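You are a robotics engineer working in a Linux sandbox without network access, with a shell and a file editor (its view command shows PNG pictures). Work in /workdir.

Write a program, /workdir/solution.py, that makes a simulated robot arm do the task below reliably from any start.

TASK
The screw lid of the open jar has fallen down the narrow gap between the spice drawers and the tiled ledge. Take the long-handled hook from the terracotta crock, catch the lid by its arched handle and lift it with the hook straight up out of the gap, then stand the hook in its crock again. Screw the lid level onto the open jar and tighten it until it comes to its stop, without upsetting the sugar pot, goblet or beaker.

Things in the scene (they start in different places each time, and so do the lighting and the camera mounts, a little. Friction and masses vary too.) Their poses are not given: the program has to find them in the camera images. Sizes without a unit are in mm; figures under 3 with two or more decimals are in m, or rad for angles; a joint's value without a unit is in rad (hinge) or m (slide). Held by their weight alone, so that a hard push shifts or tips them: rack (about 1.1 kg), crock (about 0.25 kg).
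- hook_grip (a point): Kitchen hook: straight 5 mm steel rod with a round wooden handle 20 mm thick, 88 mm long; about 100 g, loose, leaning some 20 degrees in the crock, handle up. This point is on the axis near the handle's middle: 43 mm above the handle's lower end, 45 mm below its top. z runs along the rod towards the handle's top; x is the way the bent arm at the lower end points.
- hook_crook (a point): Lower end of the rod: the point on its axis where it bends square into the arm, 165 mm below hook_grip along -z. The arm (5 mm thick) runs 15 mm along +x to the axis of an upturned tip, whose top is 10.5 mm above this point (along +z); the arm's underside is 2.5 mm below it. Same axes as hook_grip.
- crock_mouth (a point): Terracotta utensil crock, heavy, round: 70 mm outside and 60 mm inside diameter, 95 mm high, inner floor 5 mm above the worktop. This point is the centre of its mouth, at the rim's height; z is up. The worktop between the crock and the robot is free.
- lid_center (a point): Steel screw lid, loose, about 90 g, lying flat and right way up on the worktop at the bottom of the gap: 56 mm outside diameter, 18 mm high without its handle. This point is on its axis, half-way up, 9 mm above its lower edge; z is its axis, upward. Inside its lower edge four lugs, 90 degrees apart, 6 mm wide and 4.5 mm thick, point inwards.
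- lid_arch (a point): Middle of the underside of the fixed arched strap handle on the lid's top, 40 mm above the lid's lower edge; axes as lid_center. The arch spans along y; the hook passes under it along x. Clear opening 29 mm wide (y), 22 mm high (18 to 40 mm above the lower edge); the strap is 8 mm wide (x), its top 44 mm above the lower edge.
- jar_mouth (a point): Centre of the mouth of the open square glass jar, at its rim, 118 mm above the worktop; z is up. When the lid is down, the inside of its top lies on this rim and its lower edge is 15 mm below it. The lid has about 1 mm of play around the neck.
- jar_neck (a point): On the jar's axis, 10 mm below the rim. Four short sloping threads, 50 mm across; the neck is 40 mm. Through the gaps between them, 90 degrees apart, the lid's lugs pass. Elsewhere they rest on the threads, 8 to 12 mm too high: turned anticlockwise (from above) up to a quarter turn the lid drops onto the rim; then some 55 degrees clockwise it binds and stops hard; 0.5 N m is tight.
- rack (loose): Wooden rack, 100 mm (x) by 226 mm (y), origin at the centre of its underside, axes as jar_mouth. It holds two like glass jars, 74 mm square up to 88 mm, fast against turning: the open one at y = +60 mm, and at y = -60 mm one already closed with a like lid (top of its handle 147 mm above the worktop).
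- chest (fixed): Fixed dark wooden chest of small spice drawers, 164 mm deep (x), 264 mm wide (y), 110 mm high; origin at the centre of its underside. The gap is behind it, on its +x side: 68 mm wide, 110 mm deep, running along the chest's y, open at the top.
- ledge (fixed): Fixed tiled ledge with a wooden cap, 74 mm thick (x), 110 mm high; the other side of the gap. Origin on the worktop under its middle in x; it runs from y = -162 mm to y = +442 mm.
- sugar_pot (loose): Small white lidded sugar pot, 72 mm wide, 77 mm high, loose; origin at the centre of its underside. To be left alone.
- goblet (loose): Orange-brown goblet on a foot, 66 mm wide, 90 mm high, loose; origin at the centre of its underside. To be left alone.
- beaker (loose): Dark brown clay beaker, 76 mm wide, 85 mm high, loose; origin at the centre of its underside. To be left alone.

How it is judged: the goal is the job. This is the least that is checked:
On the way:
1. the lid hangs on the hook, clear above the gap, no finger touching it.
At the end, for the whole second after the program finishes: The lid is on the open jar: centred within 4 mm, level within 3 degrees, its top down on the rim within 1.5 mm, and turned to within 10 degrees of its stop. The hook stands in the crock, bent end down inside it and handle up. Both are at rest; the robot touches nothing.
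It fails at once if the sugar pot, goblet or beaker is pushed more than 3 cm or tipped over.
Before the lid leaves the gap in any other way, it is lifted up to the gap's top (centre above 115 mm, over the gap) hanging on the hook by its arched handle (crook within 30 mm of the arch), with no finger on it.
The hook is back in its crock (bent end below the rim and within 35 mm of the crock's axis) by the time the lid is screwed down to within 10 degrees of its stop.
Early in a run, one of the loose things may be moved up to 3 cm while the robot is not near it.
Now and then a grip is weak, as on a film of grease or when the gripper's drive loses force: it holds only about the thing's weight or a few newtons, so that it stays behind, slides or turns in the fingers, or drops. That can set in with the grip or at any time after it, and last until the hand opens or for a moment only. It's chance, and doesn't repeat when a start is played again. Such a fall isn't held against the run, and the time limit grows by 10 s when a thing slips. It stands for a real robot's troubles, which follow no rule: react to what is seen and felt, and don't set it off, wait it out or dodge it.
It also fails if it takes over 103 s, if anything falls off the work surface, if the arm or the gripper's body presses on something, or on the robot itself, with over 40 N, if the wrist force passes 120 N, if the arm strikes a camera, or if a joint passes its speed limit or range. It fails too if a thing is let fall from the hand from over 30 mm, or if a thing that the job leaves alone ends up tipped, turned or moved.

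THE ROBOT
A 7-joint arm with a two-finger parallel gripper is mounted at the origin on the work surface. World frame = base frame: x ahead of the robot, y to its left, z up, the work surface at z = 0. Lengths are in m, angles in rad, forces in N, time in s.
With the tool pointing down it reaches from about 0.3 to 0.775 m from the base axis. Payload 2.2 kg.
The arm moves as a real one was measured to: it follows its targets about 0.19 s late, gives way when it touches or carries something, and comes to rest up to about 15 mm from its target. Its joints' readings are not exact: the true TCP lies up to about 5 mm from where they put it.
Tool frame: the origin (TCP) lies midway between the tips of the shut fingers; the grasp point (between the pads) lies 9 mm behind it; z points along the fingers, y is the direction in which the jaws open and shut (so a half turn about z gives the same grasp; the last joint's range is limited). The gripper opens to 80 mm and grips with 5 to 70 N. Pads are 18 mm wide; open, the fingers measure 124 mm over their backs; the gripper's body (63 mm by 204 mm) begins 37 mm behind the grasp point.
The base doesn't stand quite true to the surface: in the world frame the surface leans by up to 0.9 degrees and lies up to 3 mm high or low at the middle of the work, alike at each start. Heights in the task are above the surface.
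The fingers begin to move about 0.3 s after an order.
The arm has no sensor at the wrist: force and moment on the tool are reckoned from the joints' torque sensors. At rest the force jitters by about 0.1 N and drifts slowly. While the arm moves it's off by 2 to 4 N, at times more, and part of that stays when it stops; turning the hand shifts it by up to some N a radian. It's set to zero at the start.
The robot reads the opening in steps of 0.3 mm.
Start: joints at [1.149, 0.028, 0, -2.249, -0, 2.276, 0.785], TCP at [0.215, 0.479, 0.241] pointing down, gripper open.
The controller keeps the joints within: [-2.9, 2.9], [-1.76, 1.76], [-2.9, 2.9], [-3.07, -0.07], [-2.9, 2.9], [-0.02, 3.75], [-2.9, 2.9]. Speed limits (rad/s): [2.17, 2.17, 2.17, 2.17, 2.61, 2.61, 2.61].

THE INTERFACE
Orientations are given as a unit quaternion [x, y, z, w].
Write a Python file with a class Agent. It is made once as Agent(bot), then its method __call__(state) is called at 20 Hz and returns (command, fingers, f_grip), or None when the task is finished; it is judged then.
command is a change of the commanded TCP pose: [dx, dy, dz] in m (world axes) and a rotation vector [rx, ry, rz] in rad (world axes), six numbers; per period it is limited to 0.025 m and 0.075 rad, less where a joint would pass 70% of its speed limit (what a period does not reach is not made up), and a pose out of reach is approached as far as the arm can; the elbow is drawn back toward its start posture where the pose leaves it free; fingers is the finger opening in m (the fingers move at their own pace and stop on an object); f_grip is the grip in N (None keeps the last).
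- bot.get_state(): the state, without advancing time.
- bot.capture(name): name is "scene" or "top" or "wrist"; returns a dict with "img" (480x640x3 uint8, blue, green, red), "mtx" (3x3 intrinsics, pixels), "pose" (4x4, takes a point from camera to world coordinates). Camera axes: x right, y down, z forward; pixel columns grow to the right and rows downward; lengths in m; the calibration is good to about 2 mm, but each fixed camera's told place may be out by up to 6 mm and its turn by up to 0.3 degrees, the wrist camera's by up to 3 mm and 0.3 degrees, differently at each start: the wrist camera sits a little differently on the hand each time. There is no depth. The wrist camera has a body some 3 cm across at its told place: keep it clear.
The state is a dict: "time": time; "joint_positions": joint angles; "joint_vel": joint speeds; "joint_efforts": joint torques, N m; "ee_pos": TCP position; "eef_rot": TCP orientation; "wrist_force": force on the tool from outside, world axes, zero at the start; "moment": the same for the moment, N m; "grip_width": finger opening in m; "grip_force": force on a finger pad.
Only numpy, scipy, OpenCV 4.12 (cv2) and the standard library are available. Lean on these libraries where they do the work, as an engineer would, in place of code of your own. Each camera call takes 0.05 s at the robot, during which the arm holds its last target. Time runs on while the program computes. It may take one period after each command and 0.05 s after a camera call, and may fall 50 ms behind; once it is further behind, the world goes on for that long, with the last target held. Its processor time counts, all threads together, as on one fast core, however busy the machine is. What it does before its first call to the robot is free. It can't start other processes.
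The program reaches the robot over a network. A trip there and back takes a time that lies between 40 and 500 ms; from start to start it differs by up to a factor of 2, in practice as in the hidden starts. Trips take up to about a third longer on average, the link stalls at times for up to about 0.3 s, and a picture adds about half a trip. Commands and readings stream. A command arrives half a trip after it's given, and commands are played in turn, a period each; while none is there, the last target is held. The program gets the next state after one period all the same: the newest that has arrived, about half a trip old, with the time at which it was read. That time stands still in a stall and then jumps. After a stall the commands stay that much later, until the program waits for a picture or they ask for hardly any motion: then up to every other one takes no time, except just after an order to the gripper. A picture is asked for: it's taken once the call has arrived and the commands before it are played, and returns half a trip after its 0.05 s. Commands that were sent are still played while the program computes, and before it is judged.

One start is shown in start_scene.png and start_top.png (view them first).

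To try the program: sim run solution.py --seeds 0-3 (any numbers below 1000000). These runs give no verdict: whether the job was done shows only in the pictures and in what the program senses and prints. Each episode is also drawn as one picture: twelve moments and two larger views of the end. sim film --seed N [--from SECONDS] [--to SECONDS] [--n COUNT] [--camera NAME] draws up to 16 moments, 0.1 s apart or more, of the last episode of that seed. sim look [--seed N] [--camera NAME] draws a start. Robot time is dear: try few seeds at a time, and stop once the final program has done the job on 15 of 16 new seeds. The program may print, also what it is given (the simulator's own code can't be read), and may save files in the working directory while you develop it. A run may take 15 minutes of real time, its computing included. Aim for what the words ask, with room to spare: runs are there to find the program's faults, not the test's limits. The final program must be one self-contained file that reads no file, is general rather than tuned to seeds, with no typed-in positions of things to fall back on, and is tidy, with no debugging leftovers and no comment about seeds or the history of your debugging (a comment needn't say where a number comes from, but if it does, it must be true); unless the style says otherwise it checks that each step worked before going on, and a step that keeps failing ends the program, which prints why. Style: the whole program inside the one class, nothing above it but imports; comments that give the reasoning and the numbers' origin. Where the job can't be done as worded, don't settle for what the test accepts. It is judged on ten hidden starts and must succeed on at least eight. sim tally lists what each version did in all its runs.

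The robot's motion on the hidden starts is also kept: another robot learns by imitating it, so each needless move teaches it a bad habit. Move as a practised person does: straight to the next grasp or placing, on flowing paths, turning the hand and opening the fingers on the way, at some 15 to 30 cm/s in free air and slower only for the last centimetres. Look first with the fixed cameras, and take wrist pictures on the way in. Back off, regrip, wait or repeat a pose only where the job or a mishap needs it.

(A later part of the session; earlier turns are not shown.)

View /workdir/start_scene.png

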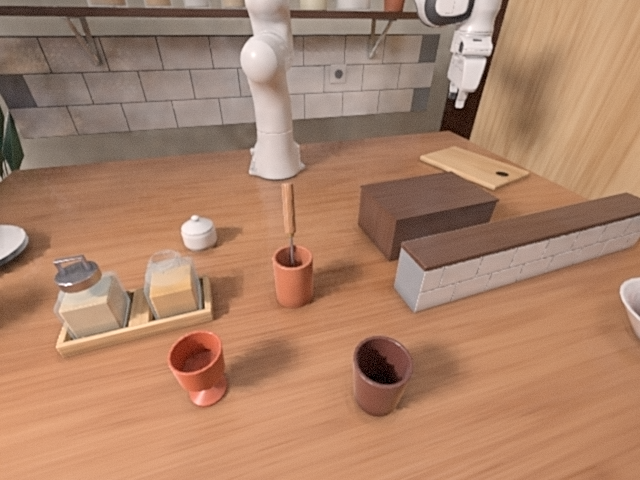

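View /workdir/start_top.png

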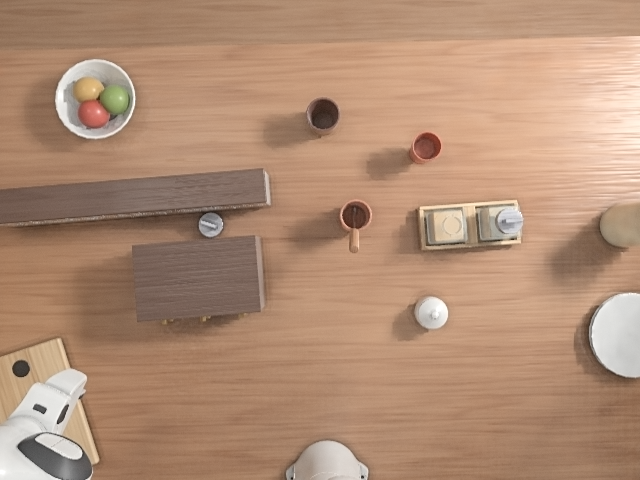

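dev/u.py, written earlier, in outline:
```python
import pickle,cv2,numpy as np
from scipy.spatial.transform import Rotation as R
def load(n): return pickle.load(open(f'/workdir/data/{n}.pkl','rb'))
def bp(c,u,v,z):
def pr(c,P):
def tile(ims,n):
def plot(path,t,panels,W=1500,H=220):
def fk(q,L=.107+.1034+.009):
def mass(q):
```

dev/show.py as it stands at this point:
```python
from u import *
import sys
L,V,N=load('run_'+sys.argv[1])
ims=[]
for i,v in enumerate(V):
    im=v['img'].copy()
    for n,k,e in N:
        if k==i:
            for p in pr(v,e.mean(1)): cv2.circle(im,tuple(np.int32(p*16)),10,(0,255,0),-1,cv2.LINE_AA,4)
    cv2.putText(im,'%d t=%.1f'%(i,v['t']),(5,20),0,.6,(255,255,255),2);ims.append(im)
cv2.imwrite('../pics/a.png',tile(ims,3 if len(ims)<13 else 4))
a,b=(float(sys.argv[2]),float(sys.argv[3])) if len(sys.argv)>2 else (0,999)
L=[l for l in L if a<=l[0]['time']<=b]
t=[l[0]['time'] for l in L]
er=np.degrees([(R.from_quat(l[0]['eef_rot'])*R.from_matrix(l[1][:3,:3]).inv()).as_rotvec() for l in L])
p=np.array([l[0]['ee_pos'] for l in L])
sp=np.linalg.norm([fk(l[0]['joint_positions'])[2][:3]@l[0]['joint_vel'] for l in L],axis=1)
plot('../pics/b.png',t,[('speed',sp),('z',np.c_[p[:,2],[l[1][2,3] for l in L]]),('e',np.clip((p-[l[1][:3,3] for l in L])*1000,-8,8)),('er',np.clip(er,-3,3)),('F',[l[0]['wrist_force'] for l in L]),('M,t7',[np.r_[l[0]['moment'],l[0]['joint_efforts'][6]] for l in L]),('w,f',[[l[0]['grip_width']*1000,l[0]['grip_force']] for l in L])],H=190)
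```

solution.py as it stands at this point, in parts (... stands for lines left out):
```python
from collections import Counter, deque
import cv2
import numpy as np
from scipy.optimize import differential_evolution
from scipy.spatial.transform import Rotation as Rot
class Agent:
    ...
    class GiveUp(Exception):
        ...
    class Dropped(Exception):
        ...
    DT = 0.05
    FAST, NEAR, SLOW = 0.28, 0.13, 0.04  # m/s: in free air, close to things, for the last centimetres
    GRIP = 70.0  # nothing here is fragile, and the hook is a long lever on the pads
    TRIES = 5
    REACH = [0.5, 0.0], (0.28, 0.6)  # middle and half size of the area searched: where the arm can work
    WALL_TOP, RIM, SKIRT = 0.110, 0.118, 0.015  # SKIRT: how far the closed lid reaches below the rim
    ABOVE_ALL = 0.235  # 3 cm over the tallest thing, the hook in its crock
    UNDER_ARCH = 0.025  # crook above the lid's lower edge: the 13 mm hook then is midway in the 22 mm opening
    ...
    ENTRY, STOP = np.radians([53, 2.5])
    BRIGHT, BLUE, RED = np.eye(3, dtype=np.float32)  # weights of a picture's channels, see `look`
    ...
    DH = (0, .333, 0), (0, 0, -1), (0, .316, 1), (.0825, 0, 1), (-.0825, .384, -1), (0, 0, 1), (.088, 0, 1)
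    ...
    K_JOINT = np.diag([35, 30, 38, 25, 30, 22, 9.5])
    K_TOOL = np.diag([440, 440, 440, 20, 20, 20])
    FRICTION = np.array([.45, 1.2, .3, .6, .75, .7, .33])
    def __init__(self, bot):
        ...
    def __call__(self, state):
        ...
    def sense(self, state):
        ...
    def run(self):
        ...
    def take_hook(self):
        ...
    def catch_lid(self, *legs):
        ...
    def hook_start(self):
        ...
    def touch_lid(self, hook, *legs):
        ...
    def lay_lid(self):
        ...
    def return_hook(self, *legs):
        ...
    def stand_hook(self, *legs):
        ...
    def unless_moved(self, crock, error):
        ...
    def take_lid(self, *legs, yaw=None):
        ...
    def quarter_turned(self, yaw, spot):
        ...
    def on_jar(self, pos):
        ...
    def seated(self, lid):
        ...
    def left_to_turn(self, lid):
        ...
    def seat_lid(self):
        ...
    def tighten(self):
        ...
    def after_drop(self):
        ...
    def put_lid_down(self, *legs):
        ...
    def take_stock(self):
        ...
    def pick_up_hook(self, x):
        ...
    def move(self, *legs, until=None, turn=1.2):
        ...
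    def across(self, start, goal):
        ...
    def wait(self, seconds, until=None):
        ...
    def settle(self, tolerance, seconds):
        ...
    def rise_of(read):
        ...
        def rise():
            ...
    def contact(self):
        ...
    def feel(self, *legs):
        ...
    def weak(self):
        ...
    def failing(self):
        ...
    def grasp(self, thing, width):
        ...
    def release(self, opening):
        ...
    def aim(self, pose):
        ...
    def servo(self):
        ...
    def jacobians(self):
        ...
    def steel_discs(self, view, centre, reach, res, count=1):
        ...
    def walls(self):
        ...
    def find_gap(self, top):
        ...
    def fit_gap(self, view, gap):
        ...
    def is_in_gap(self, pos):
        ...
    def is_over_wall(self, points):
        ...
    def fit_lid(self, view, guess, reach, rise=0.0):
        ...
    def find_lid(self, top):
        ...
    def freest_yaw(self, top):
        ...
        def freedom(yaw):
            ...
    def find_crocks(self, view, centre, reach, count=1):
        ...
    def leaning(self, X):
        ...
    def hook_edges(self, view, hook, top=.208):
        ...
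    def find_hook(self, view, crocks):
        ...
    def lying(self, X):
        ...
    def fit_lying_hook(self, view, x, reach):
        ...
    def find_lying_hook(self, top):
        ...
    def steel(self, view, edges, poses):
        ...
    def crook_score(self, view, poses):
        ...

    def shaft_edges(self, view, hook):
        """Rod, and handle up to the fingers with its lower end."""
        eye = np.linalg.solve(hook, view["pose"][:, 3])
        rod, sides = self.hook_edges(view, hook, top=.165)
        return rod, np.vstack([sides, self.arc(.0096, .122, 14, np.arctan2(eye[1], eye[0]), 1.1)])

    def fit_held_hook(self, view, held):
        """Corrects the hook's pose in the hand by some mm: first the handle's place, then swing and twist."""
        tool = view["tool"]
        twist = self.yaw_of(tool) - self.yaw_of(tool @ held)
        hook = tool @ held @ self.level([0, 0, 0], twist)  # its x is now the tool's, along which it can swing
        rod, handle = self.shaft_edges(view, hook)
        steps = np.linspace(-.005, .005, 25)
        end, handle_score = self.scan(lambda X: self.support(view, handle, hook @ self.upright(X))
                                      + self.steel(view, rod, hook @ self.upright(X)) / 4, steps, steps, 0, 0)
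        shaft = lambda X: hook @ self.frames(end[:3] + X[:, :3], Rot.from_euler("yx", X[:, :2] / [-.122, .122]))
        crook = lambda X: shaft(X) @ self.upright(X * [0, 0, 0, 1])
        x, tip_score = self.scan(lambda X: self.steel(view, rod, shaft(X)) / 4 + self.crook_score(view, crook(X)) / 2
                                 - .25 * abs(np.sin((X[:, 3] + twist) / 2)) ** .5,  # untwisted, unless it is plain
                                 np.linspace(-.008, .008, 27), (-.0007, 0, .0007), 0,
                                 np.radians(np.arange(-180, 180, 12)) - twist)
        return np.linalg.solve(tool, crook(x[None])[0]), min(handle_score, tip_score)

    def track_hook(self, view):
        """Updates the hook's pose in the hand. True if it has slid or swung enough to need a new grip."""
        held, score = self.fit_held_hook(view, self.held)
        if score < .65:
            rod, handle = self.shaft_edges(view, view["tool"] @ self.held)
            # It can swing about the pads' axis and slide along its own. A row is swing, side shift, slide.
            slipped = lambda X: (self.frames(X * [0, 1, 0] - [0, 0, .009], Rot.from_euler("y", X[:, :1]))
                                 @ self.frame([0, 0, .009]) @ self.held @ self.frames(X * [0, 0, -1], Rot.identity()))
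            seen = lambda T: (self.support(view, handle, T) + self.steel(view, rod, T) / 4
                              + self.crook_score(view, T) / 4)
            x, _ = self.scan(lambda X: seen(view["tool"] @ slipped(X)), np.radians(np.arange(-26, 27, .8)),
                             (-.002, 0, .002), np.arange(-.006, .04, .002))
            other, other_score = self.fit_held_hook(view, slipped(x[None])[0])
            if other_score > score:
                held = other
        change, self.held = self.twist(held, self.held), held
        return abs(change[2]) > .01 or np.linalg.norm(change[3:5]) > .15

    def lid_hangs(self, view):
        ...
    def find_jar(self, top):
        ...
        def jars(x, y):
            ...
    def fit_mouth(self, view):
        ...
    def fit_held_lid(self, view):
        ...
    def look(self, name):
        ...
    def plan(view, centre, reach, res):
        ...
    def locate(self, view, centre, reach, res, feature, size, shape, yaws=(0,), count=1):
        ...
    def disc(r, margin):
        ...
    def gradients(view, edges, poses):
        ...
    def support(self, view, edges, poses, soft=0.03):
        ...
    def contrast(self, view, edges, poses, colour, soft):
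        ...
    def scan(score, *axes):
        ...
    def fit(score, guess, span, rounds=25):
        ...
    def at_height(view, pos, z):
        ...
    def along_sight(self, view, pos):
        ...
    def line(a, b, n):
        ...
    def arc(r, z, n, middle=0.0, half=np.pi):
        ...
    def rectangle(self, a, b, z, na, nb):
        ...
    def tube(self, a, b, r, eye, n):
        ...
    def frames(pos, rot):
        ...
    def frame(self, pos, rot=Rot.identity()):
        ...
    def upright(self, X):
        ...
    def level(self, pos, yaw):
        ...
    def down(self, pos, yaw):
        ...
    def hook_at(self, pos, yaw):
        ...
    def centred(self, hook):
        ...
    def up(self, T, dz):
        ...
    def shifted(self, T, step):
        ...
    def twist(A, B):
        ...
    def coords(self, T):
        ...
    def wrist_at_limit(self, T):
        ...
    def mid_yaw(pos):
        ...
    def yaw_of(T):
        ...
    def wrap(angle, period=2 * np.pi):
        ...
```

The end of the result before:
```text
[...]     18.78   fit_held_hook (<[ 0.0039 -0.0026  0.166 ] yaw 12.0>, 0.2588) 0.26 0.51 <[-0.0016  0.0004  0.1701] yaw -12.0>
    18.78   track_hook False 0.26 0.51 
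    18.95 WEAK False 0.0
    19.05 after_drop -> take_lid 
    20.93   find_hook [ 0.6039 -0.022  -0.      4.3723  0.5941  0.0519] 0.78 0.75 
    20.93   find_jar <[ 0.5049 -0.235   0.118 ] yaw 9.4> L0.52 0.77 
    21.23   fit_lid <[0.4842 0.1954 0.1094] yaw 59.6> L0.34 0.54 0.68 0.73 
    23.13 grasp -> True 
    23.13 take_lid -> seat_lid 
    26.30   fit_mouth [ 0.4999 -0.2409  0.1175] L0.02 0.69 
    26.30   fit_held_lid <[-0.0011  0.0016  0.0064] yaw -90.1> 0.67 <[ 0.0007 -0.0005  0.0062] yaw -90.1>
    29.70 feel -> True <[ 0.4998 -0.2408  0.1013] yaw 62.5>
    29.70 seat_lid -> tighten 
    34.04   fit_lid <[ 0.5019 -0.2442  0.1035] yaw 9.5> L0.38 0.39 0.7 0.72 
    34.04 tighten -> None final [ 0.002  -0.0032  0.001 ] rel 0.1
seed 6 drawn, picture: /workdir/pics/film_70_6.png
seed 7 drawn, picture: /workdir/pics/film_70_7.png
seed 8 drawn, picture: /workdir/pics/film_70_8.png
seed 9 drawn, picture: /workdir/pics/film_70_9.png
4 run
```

```bash
cd /workdir/dev && cat > hk.py <<'P'
from u import *
import sys
ims=[]
for sd in sys.argv[1:]:
  L,V,N=load('run_'+sd)
  for k in sorted({k for n,k,e in N if n=='fit_held_hook'}):
    E=[e for n,j,e in N if j==k and n=='fit_held_hook'][-6:]
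    a=zoom(V[k],[],275,215,50,330);b=zoom(V[k],E,275,280,140,330)
    cv2.putText(a,'%s %.1f'%(sd,V[k]['t']),(5,20),0,.6,(255,255,255),2);ims.append(np.vstack([a,b]))
cv2.imwrite('../pics/b.png',tile(ims,6))
P
python3 hk.py 8 9 7; python3 show.py 8 2>/dev/null; python3 hk.py 8 9 7
```

View /workdir/pics/b.png

View /workdir/pics/a.png

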